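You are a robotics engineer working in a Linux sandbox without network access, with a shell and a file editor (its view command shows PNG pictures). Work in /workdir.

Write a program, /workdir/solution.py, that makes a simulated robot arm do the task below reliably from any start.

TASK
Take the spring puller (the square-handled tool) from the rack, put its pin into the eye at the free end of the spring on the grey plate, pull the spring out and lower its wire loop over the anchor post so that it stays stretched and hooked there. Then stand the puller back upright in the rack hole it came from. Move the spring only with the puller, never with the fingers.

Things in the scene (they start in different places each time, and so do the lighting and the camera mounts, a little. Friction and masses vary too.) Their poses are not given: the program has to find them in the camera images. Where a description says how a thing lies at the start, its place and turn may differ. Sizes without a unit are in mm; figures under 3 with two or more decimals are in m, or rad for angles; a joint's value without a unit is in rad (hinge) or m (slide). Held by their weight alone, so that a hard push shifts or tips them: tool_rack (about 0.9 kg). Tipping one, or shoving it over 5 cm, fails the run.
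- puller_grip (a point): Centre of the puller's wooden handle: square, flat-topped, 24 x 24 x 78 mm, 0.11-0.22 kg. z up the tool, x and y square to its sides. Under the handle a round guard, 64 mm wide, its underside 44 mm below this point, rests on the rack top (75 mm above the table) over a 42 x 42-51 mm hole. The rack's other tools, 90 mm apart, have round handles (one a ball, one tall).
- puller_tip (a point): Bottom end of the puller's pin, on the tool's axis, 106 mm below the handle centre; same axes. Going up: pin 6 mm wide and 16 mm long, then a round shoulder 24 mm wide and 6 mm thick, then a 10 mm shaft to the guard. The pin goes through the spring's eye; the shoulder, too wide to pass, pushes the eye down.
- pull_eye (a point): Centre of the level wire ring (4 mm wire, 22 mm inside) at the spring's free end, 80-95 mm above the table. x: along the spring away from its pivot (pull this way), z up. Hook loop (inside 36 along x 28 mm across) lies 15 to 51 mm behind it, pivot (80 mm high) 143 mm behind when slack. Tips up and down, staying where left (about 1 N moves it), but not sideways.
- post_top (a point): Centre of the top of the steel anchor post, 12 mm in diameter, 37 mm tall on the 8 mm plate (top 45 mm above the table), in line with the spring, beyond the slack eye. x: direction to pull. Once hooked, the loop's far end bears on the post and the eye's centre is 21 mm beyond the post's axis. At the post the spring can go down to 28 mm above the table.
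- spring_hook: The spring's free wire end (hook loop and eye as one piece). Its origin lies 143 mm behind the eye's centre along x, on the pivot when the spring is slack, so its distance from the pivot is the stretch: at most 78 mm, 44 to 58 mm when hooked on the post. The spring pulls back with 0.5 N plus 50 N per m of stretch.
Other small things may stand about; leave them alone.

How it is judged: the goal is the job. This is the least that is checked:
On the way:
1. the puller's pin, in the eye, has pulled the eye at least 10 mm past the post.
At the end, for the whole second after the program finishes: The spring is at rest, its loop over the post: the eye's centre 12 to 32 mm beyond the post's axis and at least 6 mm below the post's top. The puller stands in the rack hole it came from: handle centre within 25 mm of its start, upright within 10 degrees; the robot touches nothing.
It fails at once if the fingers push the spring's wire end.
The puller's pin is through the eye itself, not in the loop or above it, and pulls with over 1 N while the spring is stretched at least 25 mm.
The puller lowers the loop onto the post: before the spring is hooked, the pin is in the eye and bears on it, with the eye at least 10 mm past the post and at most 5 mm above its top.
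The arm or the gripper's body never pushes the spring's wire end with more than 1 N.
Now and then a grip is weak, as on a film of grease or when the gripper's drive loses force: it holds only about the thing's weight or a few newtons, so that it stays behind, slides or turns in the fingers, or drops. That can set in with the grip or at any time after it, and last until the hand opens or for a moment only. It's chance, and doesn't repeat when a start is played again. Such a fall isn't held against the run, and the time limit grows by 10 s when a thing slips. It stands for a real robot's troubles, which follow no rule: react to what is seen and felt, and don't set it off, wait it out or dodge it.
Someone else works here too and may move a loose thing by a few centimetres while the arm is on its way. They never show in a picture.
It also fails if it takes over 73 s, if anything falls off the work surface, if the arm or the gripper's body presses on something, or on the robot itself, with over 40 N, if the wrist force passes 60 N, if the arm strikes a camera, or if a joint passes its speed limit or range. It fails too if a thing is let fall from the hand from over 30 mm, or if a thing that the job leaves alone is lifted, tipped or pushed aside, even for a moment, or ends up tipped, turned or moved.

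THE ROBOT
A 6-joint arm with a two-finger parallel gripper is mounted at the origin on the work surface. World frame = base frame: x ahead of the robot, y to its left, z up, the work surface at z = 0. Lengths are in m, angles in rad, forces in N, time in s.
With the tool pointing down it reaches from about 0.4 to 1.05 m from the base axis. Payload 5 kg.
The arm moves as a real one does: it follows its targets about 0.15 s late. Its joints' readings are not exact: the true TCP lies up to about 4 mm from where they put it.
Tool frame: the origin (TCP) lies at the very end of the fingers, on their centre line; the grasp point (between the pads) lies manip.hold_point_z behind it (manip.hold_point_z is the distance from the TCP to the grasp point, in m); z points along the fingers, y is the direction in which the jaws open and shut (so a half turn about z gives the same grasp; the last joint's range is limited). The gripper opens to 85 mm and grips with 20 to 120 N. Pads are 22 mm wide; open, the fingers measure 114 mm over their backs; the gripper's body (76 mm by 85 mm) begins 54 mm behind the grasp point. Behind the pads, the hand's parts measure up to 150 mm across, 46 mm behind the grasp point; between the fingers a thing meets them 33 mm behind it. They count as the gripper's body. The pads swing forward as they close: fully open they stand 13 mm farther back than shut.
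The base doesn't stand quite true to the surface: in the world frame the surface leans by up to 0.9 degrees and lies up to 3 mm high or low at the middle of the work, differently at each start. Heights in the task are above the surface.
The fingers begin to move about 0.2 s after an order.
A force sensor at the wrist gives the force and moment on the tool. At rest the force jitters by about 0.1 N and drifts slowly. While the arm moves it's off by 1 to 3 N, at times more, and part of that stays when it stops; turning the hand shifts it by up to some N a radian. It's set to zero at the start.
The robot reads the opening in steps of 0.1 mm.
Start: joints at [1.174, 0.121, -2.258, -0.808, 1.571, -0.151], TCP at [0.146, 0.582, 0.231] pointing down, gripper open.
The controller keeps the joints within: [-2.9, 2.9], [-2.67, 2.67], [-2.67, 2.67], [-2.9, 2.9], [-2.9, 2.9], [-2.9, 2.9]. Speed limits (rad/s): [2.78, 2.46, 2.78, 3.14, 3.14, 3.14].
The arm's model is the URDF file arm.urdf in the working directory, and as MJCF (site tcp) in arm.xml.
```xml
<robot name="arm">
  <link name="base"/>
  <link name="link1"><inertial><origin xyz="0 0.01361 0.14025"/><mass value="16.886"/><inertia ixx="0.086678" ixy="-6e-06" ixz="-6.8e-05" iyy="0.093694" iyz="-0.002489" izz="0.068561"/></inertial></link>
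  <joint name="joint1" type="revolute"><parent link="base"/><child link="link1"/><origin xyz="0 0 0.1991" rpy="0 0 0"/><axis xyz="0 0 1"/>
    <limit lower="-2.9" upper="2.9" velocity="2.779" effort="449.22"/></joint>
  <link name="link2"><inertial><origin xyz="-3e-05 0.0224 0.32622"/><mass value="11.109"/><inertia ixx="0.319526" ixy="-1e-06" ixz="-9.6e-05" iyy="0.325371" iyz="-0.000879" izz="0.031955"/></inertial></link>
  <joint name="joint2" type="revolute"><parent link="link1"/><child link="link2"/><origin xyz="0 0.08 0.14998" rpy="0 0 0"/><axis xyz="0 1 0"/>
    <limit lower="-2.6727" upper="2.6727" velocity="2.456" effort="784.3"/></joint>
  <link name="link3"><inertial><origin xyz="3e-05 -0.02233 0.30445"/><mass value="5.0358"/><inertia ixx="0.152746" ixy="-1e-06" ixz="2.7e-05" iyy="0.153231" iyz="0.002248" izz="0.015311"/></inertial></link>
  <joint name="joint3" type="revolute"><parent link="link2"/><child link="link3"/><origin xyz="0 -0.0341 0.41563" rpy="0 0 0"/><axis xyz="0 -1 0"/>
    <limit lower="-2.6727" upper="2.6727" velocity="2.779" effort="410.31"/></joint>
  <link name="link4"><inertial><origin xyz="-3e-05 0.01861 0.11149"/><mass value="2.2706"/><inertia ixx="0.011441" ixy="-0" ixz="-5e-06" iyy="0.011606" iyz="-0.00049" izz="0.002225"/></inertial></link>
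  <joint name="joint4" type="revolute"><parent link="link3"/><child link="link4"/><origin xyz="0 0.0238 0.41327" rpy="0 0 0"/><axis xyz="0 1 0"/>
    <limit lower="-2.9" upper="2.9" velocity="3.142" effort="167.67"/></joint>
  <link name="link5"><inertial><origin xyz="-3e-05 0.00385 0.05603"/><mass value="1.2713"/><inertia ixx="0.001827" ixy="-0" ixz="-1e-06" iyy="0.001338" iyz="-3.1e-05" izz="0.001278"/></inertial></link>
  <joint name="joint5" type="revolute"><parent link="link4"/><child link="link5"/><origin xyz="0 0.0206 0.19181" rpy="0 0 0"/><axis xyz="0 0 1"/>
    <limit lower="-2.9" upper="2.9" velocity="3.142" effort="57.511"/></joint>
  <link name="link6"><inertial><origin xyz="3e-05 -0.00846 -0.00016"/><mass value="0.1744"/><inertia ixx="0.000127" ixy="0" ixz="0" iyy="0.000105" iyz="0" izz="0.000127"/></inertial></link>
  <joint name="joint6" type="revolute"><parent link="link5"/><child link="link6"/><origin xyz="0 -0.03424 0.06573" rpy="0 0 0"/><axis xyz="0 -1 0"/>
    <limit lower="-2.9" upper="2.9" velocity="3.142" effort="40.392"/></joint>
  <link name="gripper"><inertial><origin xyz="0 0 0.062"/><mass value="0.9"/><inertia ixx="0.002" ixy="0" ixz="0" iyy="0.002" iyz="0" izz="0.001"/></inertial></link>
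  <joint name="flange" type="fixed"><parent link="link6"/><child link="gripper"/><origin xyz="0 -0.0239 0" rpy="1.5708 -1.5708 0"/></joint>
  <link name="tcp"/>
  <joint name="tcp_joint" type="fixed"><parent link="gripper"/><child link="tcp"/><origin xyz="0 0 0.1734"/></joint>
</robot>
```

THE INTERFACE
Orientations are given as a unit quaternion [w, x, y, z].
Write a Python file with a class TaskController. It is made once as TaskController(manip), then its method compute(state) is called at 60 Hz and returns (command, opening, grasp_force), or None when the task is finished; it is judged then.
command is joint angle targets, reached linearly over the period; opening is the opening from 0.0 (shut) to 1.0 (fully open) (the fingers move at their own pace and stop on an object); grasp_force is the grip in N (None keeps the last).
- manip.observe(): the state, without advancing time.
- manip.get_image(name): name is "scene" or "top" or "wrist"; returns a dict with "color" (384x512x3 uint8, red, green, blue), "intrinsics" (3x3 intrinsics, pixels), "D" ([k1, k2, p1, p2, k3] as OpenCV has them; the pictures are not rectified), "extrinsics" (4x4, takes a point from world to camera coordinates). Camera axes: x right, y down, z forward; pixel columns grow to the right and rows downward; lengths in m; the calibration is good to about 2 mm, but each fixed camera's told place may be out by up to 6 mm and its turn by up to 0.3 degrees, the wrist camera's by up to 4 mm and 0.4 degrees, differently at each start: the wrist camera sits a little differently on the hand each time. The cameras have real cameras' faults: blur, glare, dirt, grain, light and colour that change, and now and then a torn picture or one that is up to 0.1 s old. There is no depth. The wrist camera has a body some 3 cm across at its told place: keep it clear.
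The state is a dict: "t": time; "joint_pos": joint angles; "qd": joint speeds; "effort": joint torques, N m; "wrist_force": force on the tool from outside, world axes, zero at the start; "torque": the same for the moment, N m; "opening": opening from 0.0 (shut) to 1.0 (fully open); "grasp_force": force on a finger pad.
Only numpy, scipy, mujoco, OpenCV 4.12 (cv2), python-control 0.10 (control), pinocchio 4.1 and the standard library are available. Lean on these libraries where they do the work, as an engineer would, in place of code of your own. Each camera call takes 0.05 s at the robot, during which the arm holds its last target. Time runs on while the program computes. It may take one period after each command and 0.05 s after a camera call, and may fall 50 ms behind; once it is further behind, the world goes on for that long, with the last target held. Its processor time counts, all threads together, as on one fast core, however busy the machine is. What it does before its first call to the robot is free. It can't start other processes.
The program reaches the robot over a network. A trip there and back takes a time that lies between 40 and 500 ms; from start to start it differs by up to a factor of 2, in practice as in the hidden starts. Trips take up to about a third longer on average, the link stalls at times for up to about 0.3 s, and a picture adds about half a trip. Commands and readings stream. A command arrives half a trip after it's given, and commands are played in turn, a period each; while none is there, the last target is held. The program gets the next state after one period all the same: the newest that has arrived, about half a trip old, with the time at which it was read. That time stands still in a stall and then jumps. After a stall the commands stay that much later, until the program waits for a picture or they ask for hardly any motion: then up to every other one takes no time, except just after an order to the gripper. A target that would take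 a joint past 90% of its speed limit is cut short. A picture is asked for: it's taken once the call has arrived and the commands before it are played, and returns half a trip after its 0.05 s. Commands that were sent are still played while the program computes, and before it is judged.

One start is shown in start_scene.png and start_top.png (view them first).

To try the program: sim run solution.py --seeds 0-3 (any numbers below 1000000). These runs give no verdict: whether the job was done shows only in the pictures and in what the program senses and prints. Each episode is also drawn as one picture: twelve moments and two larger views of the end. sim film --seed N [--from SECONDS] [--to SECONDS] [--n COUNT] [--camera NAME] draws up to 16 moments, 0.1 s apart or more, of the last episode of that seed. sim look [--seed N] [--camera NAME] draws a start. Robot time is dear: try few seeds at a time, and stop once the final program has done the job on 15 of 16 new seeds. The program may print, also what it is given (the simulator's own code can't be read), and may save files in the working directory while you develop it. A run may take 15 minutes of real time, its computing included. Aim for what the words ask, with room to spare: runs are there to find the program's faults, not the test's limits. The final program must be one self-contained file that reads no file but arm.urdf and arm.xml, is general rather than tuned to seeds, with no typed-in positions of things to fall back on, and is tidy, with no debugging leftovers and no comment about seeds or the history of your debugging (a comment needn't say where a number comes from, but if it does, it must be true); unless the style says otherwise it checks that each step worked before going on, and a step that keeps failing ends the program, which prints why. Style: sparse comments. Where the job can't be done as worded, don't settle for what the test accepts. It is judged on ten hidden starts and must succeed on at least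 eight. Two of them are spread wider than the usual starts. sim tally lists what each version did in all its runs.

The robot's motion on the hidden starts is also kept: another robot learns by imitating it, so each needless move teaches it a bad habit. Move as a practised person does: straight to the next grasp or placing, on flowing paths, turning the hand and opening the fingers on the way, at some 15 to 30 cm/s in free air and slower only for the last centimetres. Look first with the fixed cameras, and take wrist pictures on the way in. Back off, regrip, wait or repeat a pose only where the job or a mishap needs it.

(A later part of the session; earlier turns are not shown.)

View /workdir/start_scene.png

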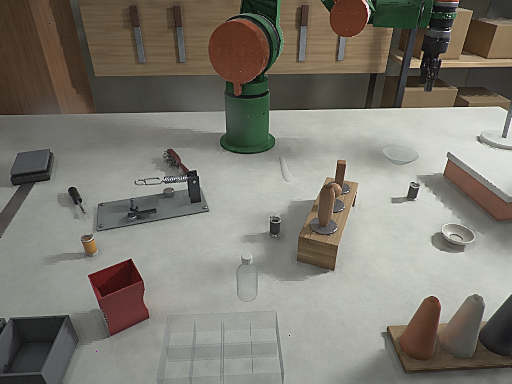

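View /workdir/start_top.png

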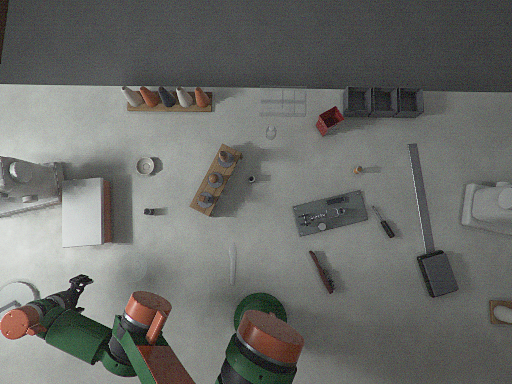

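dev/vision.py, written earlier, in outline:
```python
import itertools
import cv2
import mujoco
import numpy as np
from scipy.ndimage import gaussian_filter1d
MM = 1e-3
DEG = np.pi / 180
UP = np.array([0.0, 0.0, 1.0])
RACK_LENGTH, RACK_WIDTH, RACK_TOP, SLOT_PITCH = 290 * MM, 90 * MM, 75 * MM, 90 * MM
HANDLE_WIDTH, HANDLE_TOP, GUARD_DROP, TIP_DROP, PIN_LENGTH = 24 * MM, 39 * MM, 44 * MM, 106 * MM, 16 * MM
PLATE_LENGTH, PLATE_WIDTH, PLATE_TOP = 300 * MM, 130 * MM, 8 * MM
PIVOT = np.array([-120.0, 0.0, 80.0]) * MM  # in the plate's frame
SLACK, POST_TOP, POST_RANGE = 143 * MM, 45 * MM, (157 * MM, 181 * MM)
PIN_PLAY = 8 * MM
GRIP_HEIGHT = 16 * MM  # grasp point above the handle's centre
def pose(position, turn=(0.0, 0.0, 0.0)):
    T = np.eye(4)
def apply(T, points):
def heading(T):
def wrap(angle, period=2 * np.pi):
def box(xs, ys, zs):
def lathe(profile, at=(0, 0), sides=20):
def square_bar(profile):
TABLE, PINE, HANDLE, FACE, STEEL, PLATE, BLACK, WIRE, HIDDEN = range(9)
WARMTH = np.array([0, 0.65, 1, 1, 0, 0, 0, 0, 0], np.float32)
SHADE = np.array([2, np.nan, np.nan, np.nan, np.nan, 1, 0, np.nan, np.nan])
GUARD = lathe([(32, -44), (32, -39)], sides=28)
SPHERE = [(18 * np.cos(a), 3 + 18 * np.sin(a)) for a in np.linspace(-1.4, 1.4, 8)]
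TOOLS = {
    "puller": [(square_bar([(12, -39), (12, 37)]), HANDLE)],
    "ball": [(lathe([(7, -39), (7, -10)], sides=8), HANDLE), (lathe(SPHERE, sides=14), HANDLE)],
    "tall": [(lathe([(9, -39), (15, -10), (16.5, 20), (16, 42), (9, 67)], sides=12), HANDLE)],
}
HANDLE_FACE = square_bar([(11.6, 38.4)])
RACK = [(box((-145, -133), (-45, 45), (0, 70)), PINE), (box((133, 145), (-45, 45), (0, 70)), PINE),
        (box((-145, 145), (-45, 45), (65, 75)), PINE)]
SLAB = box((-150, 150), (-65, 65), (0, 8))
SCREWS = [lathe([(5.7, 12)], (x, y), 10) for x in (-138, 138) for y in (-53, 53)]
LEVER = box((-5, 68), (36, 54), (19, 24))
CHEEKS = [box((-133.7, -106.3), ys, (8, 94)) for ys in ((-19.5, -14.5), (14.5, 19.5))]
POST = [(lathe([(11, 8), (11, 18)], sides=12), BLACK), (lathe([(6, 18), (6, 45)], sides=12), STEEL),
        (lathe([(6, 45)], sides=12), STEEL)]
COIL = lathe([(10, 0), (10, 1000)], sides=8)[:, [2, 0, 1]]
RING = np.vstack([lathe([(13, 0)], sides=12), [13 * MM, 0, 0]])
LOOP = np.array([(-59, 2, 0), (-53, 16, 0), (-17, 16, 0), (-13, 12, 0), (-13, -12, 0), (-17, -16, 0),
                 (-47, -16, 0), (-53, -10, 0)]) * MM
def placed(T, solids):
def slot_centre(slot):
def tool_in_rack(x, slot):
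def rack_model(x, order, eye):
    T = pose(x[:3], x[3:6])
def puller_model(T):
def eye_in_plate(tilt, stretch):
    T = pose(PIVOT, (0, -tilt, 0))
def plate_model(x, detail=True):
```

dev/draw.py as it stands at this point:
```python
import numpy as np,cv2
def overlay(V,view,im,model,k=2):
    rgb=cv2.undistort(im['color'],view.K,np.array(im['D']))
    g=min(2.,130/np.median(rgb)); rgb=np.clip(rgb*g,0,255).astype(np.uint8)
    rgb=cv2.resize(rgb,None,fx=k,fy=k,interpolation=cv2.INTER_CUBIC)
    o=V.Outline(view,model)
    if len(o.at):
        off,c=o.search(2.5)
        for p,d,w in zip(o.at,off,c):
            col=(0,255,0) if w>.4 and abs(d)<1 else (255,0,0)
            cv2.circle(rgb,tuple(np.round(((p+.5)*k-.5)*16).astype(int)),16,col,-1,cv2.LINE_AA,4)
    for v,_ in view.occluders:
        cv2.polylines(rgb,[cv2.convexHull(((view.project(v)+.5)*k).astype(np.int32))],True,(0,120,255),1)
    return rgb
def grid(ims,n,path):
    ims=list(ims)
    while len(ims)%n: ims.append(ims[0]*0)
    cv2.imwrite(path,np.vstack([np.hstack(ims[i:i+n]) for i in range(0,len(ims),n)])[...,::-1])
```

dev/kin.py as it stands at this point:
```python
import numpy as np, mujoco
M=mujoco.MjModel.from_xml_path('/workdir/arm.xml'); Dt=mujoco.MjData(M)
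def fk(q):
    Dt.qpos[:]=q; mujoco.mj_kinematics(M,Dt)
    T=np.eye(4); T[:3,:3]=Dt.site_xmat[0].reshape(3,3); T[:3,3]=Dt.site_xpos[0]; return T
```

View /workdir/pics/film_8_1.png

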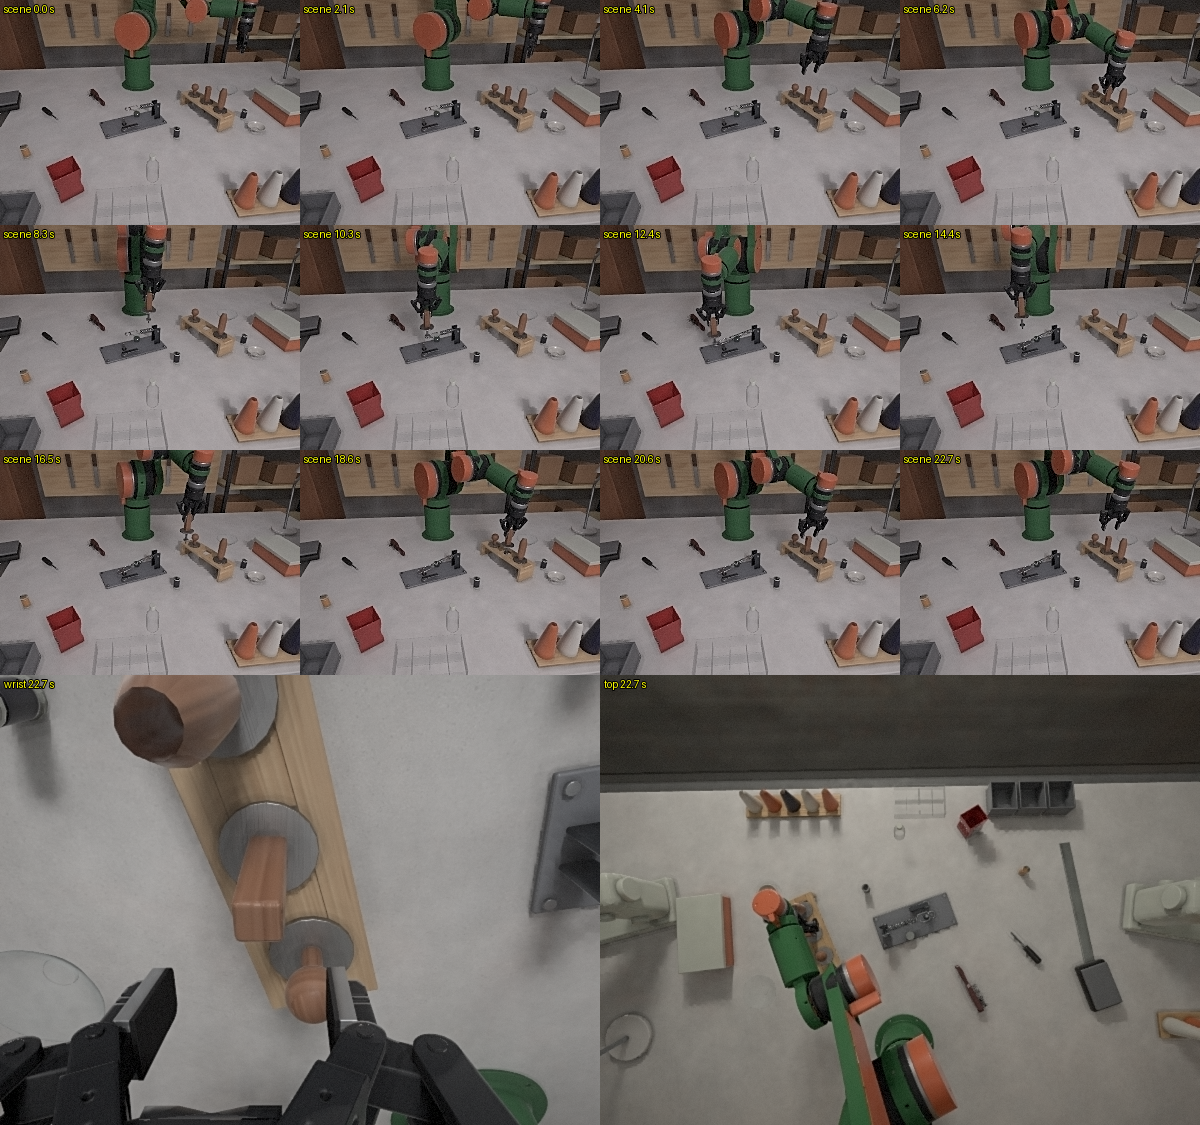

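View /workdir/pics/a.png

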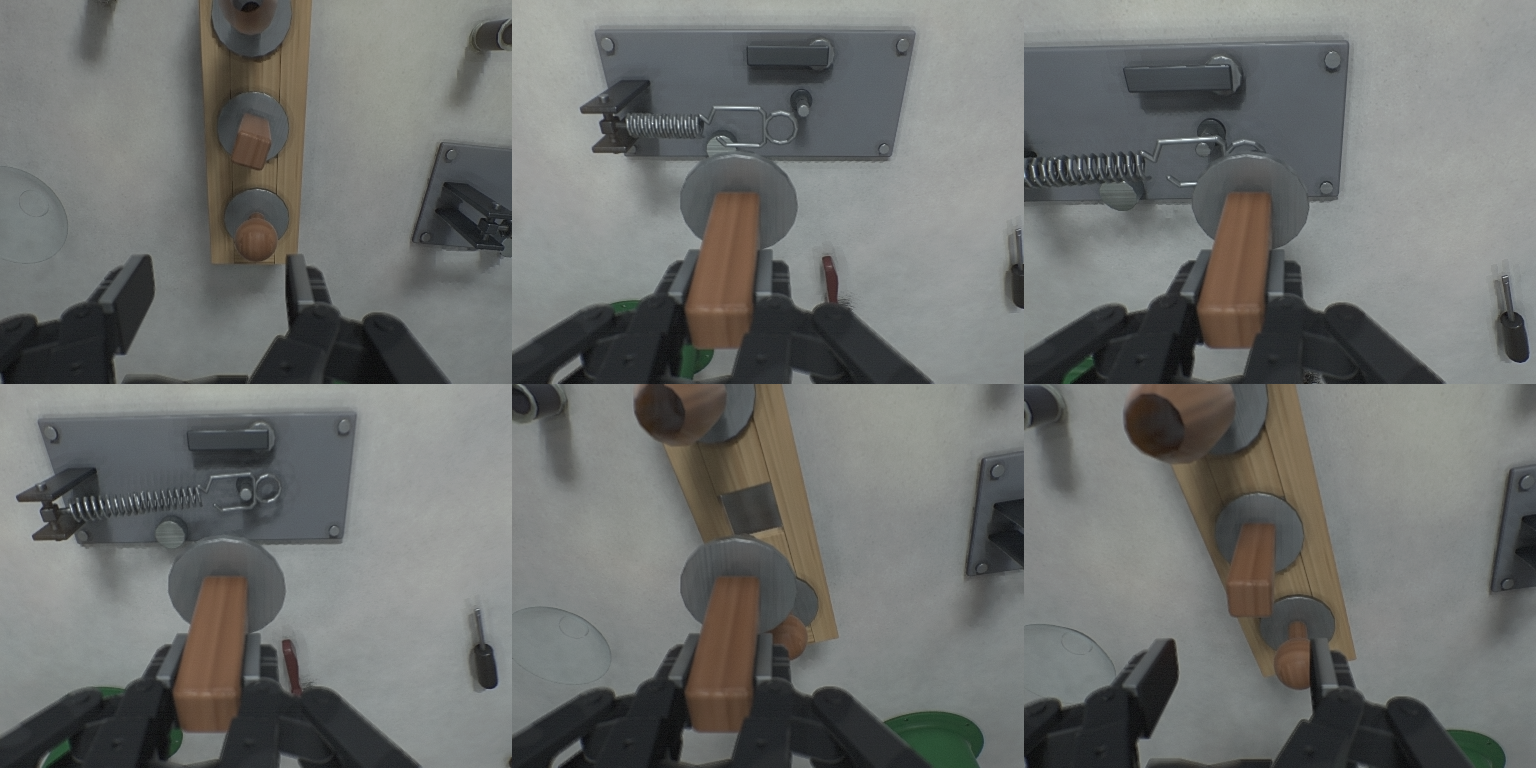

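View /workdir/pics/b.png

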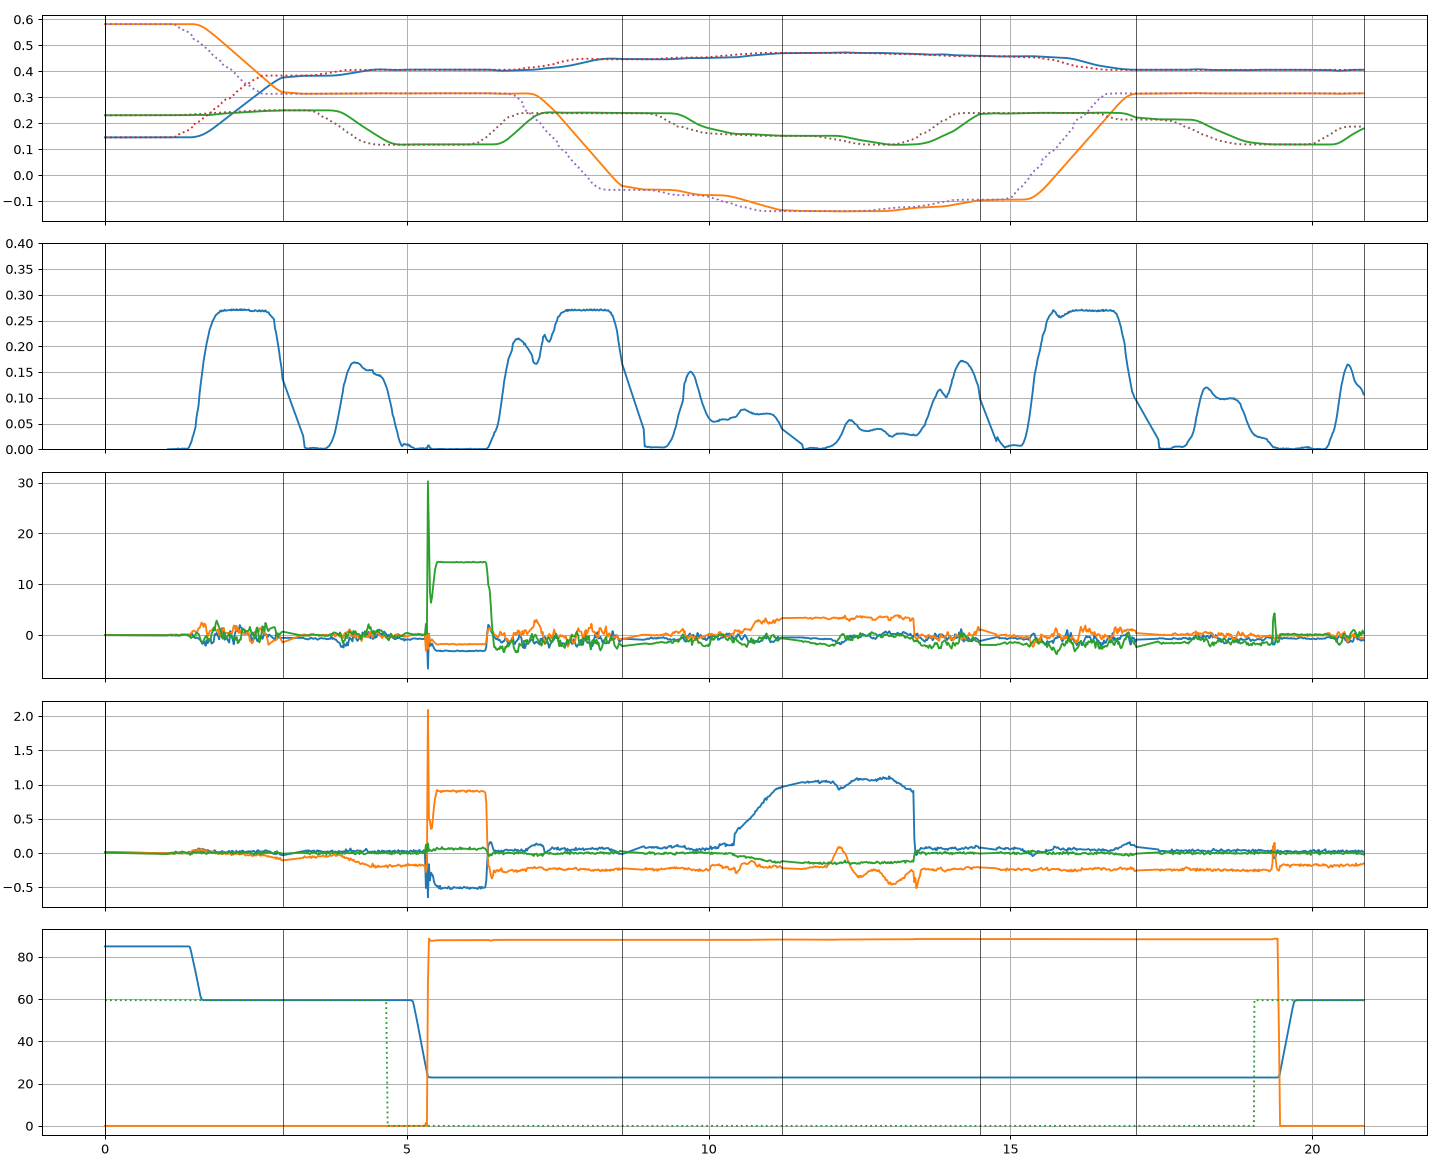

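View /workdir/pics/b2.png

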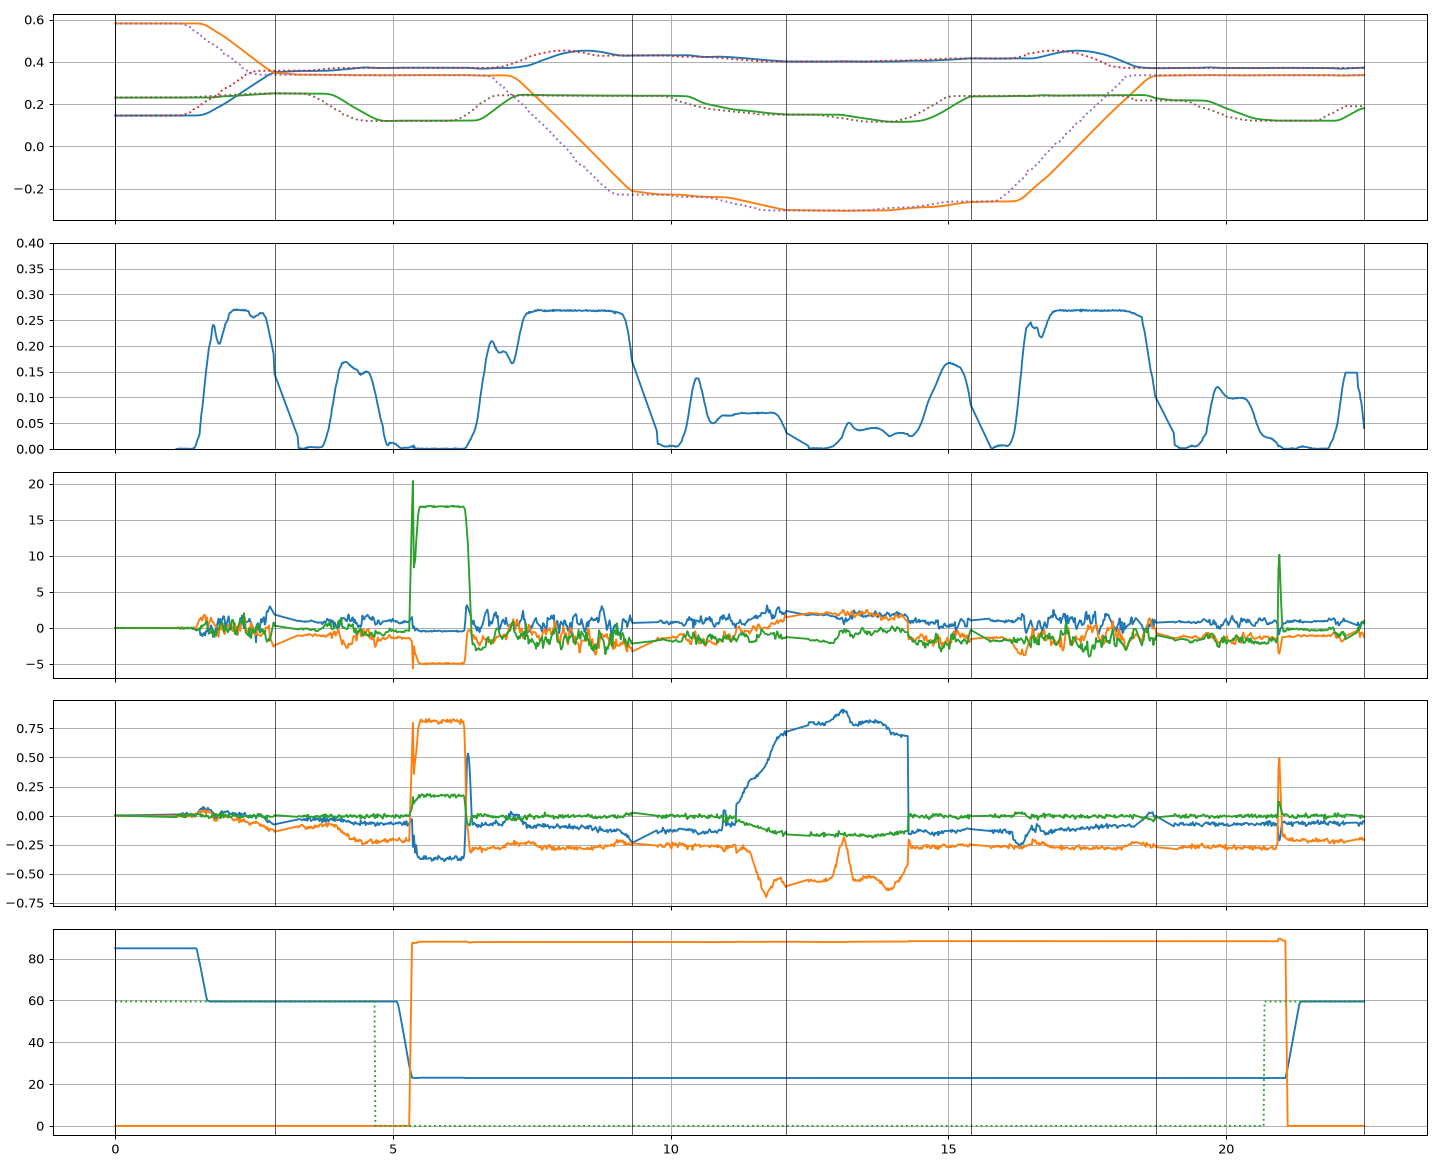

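```bash
cd /workdir; cat > dev/h.py <<'E'
import pickle,glob,numpy as np,cv2,sys,time
sys.path.insert(0,'dev'); import vision as V; from vision import *; from draw import *; from kin import fk
np.set_printoptions(precision=2,suppress=True,linewidth=220)
out=[]
for f in sorted(glob.glob('data/r_*'))[:2]:
    d=pickle.load(open(f,'rb')); P=d['pics']; mount=np.linalg.inv(fk(P[0][4]))@np.linalg.inv(P[0][2]['extrinsics'])
    print([np.round(1e3*np.linalg.norm((fk(p[4])@mount-np.linalg.inv(p[2]['extrinsics']))[:3,3]),1) for p in P[3:]])
    N=[n for n in d['notes'] if n[0]==5]; v=View('wrist',P[4][2]); tcp=np.linalg.inv(mount@v.E); v.occluders=finger_model(tcp,.27)
    U=tcp@N[0][2][1]
    out.append(overlay(V,v,P[4][2],plate_model(N[1][2][1])+puller_model(U),3)[:,150:1350])
grid(out,2,'pics/a.png')
E
python dev/h.py
```

View /workdir/pics/a.png

```text
[np.float64(1.4), np.float64(2.1), np.float64(0.6), np.float64(1.8), np.float64(1.5), np.float64(0.6)]
[np.float64(1.4), np.float64(2.9), np.float64(0.5), np.float64(0.9), np.float64(1.5), np.float64(2.0)]
```

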